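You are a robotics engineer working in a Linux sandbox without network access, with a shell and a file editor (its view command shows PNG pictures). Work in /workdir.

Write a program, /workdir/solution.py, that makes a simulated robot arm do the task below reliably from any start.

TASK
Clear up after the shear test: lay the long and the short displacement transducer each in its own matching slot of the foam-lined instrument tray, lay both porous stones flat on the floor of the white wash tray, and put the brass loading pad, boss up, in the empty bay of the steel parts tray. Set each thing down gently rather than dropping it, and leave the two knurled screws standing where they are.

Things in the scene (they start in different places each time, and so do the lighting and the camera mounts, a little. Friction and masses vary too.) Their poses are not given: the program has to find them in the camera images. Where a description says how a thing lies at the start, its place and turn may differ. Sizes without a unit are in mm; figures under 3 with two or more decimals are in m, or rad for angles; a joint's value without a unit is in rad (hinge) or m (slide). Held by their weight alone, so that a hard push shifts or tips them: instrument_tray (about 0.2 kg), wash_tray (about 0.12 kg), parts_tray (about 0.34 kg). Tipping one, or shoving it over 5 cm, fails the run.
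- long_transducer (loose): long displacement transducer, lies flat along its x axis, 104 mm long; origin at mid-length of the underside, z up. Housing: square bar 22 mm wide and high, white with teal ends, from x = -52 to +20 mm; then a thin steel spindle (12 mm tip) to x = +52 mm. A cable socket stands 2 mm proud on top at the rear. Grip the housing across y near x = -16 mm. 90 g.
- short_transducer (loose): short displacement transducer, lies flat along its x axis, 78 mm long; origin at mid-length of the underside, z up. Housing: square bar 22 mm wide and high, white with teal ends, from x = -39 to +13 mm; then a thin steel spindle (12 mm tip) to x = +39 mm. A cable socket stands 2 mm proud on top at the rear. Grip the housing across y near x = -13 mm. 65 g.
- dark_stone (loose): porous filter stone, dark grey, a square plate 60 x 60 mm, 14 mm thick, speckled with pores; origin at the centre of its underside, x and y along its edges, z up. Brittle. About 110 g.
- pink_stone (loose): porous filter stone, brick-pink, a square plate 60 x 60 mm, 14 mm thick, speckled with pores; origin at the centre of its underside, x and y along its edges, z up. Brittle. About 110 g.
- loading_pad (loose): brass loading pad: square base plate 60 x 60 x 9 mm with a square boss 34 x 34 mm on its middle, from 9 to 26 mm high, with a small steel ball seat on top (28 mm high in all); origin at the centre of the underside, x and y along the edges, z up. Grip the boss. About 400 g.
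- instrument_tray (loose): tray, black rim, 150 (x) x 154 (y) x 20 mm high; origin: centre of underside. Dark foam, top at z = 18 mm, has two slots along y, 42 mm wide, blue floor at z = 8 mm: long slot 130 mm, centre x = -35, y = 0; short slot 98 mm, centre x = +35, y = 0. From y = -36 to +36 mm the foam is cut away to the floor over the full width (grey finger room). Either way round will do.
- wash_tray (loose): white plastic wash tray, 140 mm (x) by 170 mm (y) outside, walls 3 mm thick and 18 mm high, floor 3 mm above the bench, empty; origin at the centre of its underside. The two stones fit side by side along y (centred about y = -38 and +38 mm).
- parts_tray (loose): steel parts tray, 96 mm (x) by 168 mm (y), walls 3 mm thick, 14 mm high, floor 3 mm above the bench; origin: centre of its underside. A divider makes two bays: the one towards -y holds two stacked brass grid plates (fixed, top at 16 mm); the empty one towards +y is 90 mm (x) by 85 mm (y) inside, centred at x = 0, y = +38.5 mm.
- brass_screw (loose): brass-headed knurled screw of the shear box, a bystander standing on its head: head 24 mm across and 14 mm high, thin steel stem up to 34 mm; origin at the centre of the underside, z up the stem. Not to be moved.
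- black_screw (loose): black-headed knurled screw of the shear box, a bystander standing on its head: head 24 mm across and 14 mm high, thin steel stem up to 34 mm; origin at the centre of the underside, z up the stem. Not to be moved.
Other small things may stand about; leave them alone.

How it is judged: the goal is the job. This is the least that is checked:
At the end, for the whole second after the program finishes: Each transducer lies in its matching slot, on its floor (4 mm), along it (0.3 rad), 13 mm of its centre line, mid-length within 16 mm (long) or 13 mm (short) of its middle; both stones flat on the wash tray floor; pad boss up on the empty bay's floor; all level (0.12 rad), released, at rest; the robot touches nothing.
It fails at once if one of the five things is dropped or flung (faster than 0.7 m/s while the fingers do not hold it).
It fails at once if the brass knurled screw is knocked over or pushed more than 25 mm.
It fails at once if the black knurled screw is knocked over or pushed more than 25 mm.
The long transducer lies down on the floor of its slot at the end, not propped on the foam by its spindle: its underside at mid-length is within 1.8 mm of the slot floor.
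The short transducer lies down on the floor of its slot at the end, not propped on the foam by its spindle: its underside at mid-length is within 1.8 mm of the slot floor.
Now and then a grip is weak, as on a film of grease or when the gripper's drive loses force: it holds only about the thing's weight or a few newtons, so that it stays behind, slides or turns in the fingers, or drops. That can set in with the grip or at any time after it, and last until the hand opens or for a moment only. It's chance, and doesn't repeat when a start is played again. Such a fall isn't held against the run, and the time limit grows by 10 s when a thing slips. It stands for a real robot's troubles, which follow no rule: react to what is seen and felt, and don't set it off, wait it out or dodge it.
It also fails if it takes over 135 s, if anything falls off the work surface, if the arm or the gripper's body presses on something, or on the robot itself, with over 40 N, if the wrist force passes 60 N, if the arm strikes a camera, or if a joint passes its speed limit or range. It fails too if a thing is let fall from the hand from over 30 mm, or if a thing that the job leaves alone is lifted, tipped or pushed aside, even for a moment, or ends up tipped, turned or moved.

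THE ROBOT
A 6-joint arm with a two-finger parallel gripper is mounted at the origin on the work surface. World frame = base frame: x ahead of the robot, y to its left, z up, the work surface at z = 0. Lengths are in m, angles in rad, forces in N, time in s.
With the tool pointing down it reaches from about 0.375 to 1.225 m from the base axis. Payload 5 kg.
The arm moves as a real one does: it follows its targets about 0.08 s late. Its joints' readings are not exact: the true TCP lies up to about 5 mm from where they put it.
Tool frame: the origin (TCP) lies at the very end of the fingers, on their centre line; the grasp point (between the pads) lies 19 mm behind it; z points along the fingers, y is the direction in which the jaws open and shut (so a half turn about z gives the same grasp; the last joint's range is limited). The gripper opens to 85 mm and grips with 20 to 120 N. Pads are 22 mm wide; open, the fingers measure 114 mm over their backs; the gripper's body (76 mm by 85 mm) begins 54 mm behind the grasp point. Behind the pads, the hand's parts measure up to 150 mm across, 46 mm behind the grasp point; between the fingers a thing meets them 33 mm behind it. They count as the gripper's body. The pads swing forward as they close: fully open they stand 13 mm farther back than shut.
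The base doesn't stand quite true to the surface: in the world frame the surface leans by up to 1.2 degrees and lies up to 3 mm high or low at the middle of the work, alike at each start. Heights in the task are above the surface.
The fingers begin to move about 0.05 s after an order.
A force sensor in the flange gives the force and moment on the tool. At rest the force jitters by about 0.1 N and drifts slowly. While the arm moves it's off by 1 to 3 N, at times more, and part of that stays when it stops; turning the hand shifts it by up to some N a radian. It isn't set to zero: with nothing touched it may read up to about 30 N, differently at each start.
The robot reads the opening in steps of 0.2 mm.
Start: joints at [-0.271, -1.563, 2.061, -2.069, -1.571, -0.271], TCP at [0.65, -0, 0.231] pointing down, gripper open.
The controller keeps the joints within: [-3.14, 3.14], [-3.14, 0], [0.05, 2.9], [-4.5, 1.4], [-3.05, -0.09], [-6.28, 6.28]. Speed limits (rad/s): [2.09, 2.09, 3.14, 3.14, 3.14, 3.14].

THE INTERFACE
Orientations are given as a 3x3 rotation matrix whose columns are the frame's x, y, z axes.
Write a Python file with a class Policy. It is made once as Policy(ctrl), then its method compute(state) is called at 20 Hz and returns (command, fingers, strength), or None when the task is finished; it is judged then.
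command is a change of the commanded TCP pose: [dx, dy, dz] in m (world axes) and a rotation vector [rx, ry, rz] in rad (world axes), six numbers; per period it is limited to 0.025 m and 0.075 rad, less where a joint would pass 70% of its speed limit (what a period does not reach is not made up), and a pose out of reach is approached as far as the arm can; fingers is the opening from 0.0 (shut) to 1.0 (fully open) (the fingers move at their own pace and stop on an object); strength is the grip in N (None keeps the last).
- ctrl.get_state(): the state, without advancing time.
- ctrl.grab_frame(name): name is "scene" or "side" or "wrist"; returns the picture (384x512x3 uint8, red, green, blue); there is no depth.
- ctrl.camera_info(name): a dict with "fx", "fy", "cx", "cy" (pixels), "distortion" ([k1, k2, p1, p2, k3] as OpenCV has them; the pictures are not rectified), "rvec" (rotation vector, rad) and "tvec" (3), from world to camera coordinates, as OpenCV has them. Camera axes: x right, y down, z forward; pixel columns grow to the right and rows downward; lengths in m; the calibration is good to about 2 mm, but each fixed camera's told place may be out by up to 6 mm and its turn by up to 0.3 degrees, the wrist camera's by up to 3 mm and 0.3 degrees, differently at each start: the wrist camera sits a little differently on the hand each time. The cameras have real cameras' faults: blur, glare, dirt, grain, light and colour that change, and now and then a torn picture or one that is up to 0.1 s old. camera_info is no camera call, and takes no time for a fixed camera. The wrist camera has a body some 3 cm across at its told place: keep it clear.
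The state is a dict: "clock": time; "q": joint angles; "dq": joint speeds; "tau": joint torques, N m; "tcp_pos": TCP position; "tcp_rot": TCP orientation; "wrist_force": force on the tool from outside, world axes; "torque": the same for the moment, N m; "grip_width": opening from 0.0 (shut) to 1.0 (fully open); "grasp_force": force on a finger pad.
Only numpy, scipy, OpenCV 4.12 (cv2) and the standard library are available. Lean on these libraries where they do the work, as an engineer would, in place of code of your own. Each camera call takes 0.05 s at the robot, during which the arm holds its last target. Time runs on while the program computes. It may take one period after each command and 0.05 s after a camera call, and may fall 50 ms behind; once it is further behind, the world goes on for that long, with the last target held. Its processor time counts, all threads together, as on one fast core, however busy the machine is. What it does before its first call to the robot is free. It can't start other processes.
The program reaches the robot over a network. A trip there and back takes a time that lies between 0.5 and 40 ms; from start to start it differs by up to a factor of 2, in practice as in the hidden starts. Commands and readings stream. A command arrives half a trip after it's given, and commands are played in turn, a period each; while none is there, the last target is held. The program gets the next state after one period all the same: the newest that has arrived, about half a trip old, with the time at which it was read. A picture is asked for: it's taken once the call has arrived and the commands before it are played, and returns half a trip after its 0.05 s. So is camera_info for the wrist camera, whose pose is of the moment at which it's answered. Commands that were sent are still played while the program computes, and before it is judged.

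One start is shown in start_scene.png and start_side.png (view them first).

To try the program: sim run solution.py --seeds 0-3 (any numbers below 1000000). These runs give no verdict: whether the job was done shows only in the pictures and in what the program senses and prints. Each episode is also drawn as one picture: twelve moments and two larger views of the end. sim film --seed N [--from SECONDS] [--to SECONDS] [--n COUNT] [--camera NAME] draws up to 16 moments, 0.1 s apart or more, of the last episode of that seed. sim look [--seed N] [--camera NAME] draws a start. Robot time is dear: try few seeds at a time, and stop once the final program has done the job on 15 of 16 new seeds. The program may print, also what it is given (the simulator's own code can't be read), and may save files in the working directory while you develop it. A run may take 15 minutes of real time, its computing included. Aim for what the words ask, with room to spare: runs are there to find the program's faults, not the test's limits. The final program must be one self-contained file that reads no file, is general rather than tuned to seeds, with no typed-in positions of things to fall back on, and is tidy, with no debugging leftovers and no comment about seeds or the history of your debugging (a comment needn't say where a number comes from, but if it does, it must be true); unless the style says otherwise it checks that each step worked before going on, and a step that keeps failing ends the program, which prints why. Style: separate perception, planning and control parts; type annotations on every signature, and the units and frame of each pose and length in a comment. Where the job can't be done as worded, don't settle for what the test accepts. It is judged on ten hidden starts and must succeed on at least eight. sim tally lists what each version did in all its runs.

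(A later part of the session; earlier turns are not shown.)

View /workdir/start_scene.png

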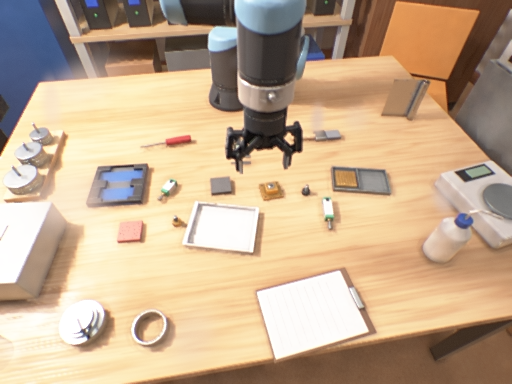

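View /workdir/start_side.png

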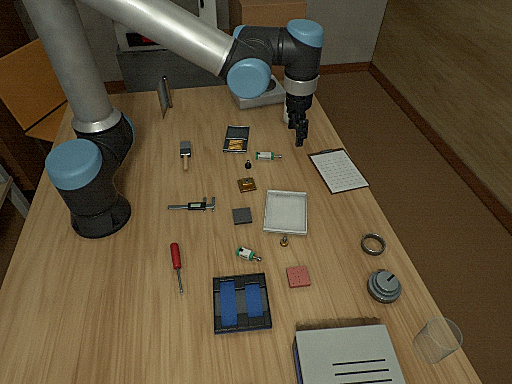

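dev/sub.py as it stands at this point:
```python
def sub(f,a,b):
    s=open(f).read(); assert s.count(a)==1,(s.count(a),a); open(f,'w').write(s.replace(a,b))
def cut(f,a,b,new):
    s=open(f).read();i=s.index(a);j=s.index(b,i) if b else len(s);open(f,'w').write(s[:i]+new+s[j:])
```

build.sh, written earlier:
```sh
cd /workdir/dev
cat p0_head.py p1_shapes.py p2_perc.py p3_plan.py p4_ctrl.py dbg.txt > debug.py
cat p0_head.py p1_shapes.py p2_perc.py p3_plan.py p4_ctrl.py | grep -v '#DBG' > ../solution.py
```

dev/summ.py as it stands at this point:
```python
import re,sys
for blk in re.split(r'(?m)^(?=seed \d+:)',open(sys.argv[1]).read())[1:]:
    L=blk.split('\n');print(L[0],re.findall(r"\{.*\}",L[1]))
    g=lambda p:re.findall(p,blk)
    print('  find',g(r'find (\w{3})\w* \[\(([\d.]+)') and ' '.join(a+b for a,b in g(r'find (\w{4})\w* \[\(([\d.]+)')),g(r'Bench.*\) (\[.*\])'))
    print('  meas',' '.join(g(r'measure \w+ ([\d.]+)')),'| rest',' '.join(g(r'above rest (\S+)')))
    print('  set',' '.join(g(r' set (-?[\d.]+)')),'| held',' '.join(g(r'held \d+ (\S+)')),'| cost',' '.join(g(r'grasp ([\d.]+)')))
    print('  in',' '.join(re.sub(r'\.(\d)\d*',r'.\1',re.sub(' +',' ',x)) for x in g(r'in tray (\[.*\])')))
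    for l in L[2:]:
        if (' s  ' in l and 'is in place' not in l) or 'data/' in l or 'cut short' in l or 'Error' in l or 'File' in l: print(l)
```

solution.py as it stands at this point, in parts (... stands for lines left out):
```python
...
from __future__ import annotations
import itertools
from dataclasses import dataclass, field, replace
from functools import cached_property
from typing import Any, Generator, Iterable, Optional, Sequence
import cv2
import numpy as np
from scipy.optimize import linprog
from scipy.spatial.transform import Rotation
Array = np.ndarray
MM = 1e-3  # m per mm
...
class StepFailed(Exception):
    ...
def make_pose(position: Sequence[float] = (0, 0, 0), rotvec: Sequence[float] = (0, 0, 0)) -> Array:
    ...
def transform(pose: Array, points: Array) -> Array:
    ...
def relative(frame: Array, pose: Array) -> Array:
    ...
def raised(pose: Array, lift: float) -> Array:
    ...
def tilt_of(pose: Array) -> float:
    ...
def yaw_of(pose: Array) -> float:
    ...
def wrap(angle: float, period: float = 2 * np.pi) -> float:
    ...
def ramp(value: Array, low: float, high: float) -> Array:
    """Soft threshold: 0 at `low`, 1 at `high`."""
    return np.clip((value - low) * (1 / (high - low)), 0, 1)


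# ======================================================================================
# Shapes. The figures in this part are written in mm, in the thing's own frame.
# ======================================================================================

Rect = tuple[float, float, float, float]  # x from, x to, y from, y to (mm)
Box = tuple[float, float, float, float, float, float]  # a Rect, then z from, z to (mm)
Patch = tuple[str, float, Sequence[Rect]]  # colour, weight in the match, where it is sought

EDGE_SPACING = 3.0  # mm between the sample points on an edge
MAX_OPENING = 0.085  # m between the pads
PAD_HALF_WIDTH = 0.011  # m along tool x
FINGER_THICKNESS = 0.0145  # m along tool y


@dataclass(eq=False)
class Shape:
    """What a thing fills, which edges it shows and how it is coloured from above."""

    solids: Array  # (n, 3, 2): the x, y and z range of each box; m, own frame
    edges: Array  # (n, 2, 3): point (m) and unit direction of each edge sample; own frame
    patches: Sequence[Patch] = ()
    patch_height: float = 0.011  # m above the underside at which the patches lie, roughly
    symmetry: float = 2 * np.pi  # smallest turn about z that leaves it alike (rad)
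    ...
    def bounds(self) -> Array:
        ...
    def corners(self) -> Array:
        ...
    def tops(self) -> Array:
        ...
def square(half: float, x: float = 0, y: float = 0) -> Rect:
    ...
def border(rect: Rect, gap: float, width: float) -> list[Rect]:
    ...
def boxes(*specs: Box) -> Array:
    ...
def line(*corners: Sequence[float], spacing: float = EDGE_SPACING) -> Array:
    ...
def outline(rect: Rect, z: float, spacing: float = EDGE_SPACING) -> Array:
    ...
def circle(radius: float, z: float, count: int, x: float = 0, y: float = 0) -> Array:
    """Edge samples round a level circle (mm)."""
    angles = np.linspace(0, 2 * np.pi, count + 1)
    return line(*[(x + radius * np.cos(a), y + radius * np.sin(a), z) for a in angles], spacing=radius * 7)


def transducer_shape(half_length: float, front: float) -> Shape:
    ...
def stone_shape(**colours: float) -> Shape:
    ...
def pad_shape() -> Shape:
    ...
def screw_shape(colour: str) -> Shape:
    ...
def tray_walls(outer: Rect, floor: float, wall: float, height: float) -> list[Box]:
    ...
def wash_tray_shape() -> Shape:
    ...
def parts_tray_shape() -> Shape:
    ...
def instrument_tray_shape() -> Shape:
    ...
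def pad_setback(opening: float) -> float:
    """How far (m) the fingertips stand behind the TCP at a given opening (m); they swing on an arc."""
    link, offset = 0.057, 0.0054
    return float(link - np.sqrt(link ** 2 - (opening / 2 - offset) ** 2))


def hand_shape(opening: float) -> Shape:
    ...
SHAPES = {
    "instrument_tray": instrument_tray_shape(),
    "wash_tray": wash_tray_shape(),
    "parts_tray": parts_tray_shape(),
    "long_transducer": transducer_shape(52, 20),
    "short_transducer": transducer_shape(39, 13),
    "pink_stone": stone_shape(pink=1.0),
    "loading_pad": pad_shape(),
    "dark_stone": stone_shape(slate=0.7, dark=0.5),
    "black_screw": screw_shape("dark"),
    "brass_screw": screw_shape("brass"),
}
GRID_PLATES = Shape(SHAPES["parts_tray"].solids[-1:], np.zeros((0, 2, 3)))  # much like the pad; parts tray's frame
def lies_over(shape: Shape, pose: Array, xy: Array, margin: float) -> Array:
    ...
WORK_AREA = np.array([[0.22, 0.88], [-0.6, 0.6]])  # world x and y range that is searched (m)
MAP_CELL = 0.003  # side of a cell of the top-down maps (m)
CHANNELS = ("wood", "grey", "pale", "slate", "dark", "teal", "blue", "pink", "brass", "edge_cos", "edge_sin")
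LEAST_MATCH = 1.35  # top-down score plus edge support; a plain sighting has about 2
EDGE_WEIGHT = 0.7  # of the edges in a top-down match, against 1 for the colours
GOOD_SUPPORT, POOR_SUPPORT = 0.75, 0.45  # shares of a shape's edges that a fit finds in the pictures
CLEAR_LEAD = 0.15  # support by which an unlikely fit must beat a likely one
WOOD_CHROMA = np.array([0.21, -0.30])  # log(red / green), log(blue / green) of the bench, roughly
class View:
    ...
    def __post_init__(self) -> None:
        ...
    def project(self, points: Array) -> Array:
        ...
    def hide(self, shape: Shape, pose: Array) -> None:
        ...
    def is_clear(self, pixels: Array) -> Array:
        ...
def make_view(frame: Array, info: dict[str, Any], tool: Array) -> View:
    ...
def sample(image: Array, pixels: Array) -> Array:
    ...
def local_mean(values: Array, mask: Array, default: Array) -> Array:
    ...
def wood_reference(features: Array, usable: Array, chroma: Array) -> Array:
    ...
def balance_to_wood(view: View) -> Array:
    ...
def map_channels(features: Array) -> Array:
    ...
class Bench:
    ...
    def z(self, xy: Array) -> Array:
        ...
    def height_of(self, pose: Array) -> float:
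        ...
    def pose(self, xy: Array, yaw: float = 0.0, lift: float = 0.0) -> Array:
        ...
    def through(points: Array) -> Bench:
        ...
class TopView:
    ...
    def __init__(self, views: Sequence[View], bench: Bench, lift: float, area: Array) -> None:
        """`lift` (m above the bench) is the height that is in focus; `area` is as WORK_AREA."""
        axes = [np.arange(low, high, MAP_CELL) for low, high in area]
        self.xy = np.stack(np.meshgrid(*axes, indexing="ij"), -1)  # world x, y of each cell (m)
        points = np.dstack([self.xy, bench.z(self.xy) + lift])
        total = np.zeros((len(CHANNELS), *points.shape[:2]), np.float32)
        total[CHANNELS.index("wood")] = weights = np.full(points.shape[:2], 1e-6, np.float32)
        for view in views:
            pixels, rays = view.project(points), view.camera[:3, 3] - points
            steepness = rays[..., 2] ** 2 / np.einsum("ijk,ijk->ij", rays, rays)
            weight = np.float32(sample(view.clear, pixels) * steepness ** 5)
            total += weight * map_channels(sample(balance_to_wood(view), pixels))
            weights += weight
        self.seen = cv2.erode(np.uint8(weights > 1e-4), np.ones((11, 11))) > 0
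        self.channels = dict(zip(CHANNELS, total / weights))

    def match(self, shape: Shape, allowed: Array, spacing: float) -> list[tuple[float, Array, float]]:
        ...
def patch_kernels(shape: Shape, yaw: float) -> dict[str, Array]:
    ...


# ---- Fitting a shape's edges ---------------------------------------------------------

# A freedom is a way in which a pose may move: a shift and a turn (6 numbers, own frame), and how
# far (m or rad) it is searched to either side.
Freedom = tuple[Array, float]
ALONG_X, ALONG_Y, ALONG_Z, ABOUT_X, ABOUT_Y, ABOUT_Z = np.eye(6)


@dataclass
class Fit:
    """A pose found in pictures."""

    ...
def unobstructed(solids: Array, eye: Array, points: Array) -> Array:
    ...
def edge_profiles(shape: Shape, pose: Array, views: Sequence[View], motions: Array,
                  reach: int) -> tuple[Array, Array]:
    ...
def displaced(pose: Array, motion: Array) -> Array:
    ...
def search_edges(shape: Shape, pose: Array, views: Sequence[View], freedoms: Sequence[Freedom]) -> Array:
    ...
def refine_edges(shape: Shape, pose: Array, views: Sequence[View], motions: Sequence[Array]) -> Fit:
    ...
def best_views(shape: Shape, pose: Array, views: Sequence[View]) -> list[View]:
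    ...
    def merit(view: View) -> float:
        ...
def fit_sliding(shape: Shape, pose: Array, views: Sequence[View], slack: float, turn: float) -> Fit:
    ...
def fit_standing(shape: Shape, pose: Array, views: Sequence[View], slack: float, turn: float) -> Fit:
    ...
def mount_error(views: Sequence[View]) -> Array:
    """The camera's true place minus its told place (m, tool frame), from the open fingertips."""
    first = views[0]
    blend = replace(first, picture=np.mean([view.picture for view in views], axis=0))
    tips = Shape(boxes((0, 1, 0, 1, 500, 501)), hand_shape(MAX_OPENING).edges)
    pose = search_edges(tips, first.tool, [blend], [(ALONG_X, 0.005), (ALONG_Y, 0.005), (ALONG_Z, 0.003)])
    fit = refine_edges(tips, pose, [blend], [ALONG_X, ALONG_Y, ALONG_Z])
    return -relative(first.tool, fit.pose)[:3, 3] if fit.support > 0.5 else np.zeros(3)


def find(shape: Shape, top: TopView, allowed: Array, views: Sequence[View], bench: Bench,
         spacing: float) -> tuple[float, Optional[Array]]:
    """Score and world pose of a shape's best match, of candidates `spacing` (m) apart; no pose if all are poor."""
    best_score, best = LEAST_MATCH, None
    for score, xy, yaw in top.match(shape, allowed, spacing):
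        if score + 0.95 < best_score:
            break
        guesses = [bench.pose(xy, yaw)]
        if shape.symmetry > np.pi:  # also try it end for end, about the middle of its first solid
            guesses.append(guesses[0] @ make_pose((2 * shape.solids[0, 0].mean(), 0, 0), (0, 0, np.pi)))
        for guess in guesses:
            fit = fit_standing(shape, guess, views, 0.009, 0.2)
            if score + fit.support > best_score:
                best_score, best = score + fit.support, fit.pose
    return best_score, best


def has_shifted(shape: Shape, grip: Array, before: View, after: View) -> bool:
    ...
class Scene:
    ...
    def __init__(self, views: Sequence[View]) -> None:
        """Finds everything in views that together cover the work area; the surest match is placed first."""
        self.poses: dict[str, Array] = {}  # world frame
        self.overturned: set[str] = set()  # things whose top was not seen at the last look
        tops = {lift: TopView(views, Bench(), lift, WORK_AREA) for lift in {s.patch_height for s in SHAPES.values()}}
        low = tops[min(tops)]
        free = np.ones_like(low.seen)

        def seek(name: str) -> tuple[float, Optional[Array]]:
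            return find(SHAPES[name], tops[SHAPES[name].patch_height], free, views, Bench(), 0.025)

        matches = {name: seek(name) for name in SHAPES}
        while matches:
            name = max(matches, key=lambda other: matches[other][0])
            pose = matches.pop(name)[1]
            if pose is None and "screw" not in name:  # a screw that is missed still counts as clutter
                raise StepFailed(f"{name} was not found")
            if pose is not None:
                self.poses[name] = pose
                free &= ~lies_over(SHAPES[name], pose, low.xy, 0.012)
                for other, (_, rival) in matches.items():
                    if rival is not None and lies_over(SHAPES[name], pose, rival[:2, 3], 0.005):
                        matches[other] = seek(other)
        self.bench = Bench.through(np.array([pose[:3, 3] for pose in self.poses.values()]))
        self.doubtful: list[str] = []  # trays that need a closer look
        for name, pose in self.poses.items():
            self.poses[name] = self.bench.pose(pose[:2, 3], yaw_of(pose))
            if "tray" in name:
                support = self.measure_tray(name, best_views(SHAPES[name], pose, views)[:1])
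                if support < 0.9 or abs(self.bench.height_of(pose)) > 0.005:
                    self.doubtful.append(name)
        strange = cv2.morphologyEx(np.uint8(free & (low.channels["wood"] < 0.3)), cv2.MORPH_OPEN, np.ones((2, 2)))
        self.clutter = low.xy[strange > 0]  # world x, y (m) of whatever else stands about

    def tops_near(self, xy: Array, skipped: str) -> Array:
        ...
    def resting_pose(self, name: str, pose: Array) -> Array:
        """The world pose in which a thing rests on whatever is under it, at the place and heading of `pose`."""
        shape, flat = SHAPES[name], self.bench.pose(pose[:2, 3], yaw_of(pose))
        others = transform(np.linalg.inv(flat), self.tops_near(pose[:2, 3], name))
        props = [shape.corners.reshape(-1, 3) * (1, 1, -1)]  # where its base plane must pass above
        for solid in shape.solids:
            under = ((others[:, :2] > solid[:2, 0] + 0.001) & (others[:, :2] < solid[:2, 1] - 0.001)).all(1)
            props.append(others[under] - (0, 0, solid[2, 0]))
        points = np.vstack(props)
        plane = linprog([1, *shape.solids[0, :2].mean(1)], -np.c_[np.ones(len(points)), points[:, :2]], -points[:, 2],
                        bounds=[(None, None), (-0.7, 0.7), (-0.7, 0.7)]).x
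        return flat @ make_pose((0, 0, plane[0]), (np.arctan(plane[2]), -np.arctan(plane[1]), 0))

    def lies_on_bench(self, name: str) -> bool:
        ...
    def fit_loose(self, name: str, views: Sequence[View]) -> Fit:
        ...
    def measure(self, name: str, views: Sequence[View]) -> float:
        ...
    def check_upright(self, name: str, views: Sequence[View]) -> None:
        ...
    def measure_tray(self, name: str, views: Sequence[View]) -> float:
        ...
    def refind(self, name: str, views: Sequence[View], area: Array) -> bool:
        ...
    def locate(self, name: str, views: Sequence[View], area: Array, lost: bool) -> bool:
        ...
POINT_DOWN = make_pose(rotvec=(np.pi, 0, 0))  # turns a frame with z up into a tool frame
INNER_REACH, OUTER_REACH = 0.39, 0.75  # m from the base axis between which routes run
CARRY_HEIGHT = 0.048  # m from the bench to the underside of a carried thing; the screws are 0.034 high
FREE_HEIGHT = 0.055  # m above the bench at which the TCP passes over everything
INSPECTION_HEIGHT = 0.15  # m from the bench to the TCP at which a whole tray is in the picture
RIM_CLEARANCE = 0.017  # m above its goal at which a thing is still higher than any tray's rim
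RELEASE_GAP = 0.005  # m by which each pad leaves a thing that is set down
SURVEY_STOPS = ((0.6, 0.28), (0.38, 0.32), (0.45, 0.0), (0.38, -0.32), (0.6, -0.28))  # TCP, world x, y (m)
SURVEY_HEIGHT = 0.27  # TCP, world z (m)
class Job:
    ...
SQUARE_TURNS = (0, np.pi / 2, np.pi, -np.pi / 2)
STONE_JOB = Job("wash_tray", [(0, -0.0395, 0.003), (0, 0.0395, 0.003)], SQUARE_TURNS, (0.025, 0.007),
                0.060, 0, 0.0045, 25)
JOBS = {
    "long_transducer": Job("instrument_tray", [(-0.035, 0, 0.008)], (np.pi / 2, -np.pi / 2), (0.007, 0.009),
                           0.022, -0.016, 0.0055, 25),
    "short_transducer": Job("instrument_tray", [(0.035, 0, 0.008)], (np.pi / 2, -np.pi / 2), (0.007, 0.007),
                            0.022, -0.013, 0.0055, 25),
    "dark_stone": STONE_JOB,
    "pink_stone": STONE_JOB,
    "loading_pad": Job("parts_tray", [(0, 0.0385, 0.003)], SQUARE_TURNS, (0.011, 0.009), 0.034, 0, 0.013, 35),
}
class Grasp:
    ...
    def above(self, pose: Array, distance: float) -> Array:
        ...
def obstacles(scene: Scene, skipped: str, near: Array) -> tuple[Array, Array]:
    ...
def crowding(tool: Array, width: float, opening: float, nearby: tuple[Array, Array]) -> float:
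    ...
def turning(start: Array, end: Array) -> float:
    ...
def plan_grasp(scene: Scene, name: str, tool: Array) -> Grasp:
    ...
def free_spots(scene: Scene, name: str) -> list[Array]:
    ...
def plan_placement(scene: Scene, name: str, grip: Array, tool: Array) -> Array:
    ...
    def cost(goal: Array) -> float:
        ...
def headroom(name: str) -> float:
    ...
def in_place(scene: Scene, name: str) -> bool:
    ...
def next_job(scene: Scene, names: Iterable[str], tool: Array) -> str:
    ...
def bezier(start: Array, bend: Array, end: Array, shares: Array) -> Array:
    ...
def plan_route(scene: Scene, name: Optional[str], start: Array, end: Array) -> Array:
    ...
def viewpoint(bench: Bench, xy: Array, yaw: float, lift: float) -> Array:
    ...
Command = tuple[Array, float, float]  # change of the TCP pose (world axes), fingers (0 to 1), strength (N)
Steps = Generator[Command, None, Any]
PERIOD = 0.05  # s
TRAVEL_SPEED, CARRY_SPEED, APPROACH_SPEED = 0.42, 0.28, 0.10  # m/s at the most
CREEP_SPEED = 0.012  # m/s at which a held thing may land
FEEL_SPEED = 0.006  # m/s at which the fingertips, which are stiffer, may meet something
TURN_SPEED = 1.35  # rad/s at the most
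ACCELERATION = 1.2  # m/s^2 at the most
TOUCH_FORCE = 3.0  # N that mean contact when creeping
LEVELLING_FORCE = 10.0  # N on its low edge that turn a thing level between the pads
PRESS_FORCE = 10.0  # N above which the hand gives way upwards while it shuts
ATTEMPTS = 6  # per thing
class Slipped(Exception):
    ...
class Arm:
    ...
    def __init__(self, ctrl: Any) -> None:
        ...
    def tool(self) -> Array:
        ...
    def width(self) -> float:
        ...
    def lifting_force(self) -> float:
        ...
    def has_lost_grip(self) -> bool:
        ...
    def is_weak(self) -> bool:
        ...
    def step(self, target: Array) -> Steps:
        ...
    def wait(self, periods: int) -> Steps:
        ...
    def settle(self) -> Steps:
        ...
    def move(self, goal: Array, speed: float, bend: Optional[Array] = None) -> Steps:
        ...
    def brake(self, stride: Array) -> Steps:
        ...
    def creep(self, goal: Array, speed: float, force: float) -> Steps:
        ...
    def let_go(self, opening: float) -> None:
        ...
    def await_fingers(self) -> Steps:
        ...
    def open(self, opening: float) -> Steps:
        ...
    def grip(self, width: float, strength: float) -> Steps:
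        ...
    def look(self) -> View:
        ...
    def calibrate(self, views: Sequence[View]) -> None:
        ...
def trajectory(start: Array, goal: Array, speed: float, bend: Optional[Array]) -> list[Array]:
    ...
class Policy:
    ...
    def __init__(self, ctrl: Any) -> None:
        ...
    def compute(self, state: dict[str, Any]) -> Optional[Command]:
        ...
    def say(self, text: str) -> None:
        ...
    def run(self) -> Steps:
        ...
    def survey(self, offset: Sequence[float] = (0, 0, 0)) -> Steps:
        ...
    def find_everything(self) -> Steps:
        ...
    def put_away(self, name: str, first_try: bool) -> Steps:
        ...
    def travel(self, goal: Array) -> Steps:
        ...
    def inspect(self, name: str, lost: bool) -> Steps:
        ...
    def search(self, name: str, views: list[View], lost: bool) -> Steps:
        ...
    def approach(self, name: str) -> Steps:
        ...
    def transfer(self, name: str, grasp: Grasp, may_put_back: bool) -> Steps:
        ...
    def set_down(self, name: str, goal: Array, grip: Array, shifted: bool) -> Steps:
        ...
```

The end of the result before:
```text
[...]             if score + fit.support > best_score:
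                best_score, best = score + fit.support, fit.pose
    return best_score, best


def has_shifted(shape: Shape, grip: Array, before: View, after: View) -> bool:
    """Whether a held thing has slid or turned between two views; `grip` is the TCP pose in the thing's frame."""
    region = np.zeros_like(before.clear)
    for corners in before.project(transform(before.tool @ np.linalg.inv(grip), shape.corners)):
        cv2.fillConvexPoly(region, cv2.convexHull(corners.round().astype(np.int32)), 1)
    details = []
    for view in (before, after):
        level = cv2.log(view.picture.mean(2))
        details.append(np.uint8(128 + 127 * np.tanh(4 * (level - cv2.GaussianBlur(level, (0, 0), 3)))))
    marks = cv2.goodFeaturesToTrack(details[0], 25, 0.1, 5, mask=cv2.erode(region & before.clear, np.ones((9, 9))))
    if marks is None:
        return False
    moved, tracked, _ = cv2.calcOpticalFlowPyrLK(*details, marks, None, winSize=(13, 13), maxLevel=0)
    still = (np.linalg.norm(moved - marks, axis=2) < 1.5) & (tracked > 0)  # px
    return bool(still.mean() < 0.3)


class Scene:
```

```bash
cd /workdir/dev; python3 - <<'E'
from sub import *
f='p2_perc.py'
sub(f,"Shape(boxes((0, 1, 0, 1, 500, 501)), hand_shape","Shape(boxes(), hand_shape")
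sub(f,"ALONG_X, ALONG_Y, ALONG_Z, ABOUT_X, ABOUT_Y, ABOUT_Z = np.eye(6)","ALONG_X, ALONG_Y, ALONG_Z, ABOUT_Z = np.eye(6)[[0, 1, 2, 5]]")
sub(f,"if fit.support > 0.5 else","if fit.support > POOR_SUPPORT else")
sub(f,"        if score + 0.95 < best_score:\n","        if score + 0.95 < best_score:  # not even good edges would make up for it\n")
sub(f,"        total[CHANNELS.index(\"wood\")] = weights = np.full(points.shape[:2], 1e-6, np.float32)\n","        weights = np.full(points.shape[:2], 1e-6, np.float32)\n        total[CHANNELS.index(\"wood\")] = weights  # what no view shows counts as bare bench\n")
sub(f,"        self.seen = cv2.erode(np.uint8(weights > 1e-4), np.ones((11, 11))) > 0\n","        self.seen = cv2.erode(np.uint8(weights > 1e-4), np.ones((11, 11))) > 0  # cells well inside some view\n")
sub(f,'''whose top was not seen''','''whose top was not seen''')
sub(f,"        plane = linprog(","        # Of the planes above all these points, it settles on the one that is lowest under its middle.\n        plane = linprog(")
f='p1_shapes.py'
sub(f,"leaves it alike (rad)","leaves it alike (rad); 0 if it is round")
sub(f,"    link, offset = 0.057, 0.0054\n","    link, offset = 0.057, 0.0054  # m: the arc's radius, and the half opening at which it reaches farthest\n")
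sub(f,'''    """Edge samples round a level circle (mm)."""''','''    """`count` edge samples round a level circle (mm)."""''')
E
sh build.sh; cd ..; awk 'length>120{print FILENAME": "FNR}' solution.py; grep -n -i 'dbg\|seed\|rec(' solution.py; python3 - <<'E'
import ast
t=ast.parse(open('/workdir/solution.py').read())
for n in ast.walk(t):
    if isinstance(n,ast.FunctionDef):
        a=n.args;al=a.args+a.kwonlyargs+[x for x in(a.vararg,a.kwarg) if x]
        if n.returns is None or any(x.annotation is None and x.arg!='self' for x in al): print('unannotated',n.name)
names=[n.id for n in ast.walk(t) if isinstance(n,ast.Name) and isinstance(n.ctx,ast.Load)]+[n.attr for n in ast.walk(t) if isinstance(n,ast.Attribute)]
print('unused',[n.name for n in ast.walk(t) if isinstance(n,(ast.FunctionDef,ast.ClassDef)) and n.name not in names],{n.id for n in ast.walk(t) if isinstance(n,ast.Name) and n.id not in names})
E
wc -l solution.py; sim run solution.py --seeds 1000-1007 > dev/f1.txt; grep -v 'is in place' dev/f1.txt | grep -v 'printed\|drawn'| cut -c1-150
```

```text
unused ['Policy', '__post_init__', '__init__', '__init__', '__init__', '__init__', 'compute'] {'_'}
1325 solution.py
seed 1000: ran (76.17 s, 4.73 s of it while the program computed)
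  peaks (forces smoothed over 0.04 s; joint_speed as a share of its limit): {'wrist_N': 19.61, 'joint_speed': 0.6}
      74.8 s  done: all five things were seen in their places
seed 1001: ran (77.41 s, 4.88 s of it while the program computed)
  peaks (forces smoothed over 0.04 s; joint_speed as a share of its limit): {'wrist_N': 18.85, 'joint_speed': 0.62}
      51.1 s  loading_pad slipped out of the fingers
      52.6 s  loading_pad is not in place
      76.0 s  done: all five things were seen in their places
seed 1002: ran (74.15 s, 5.12 s of it while the program computed)
  peaks (forces smoothed over 0.04 s; joint_speed as a share of its limit): {'wrist_N': 14.62, 'joint_speed': 0.61}
      72.8 s  done: all five things were seen in their places
seed 1003: ran (71.58 s, 4.7 s of it while the program computed)
  peaks (forces smoothed over 0.04 s; joint_speed as a share of its limit): {'wrist_N': 23.77, 'joint_speed': 0.69}
      70.2 s  done: all five things were seen in their places
seed 1004: ran (75.03 s, 5.06 s of it while the program computed)
  peaks (forces smoothed over 0.04 s; joint_speed as a share of its limit): {'wrist_N': 11.74, 'joint_speed': 0.6}
      73.6 s  done: all five things were seen in their places
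seed 1005: ran (73.43 s, 4.78 s of it while the program computed)
  peaks (forces smoothed over 0.04 s; joint_speed as a share of its limit): {'wrist_N': 35.83, 'joint_speed': 0.58}
      29.8 s  short_transducer has shifted in the fingers
      72.0 s  done: all five things were seen in their places
seed 1006: ran (72.48 s, 5.08 s of it while the program computed)
  peaks (forces smoothed over 0.04 s; joint_speed as a share of its limit): {'wrist_N': 27.55, 'joint_speed': 0.55}
      71.1 s  done: all five things were seen in their places
seed 1007: ran (72.43 s, 4.97 s of it while the program computed)
  peaks (forces smoothed over 0.04 s; joint_speed as a share of its limit): {'wrist_N': 26.95, 'joint_speed': 0.56}
      71.0 s  done: all five things were seen in their places
8 run
```

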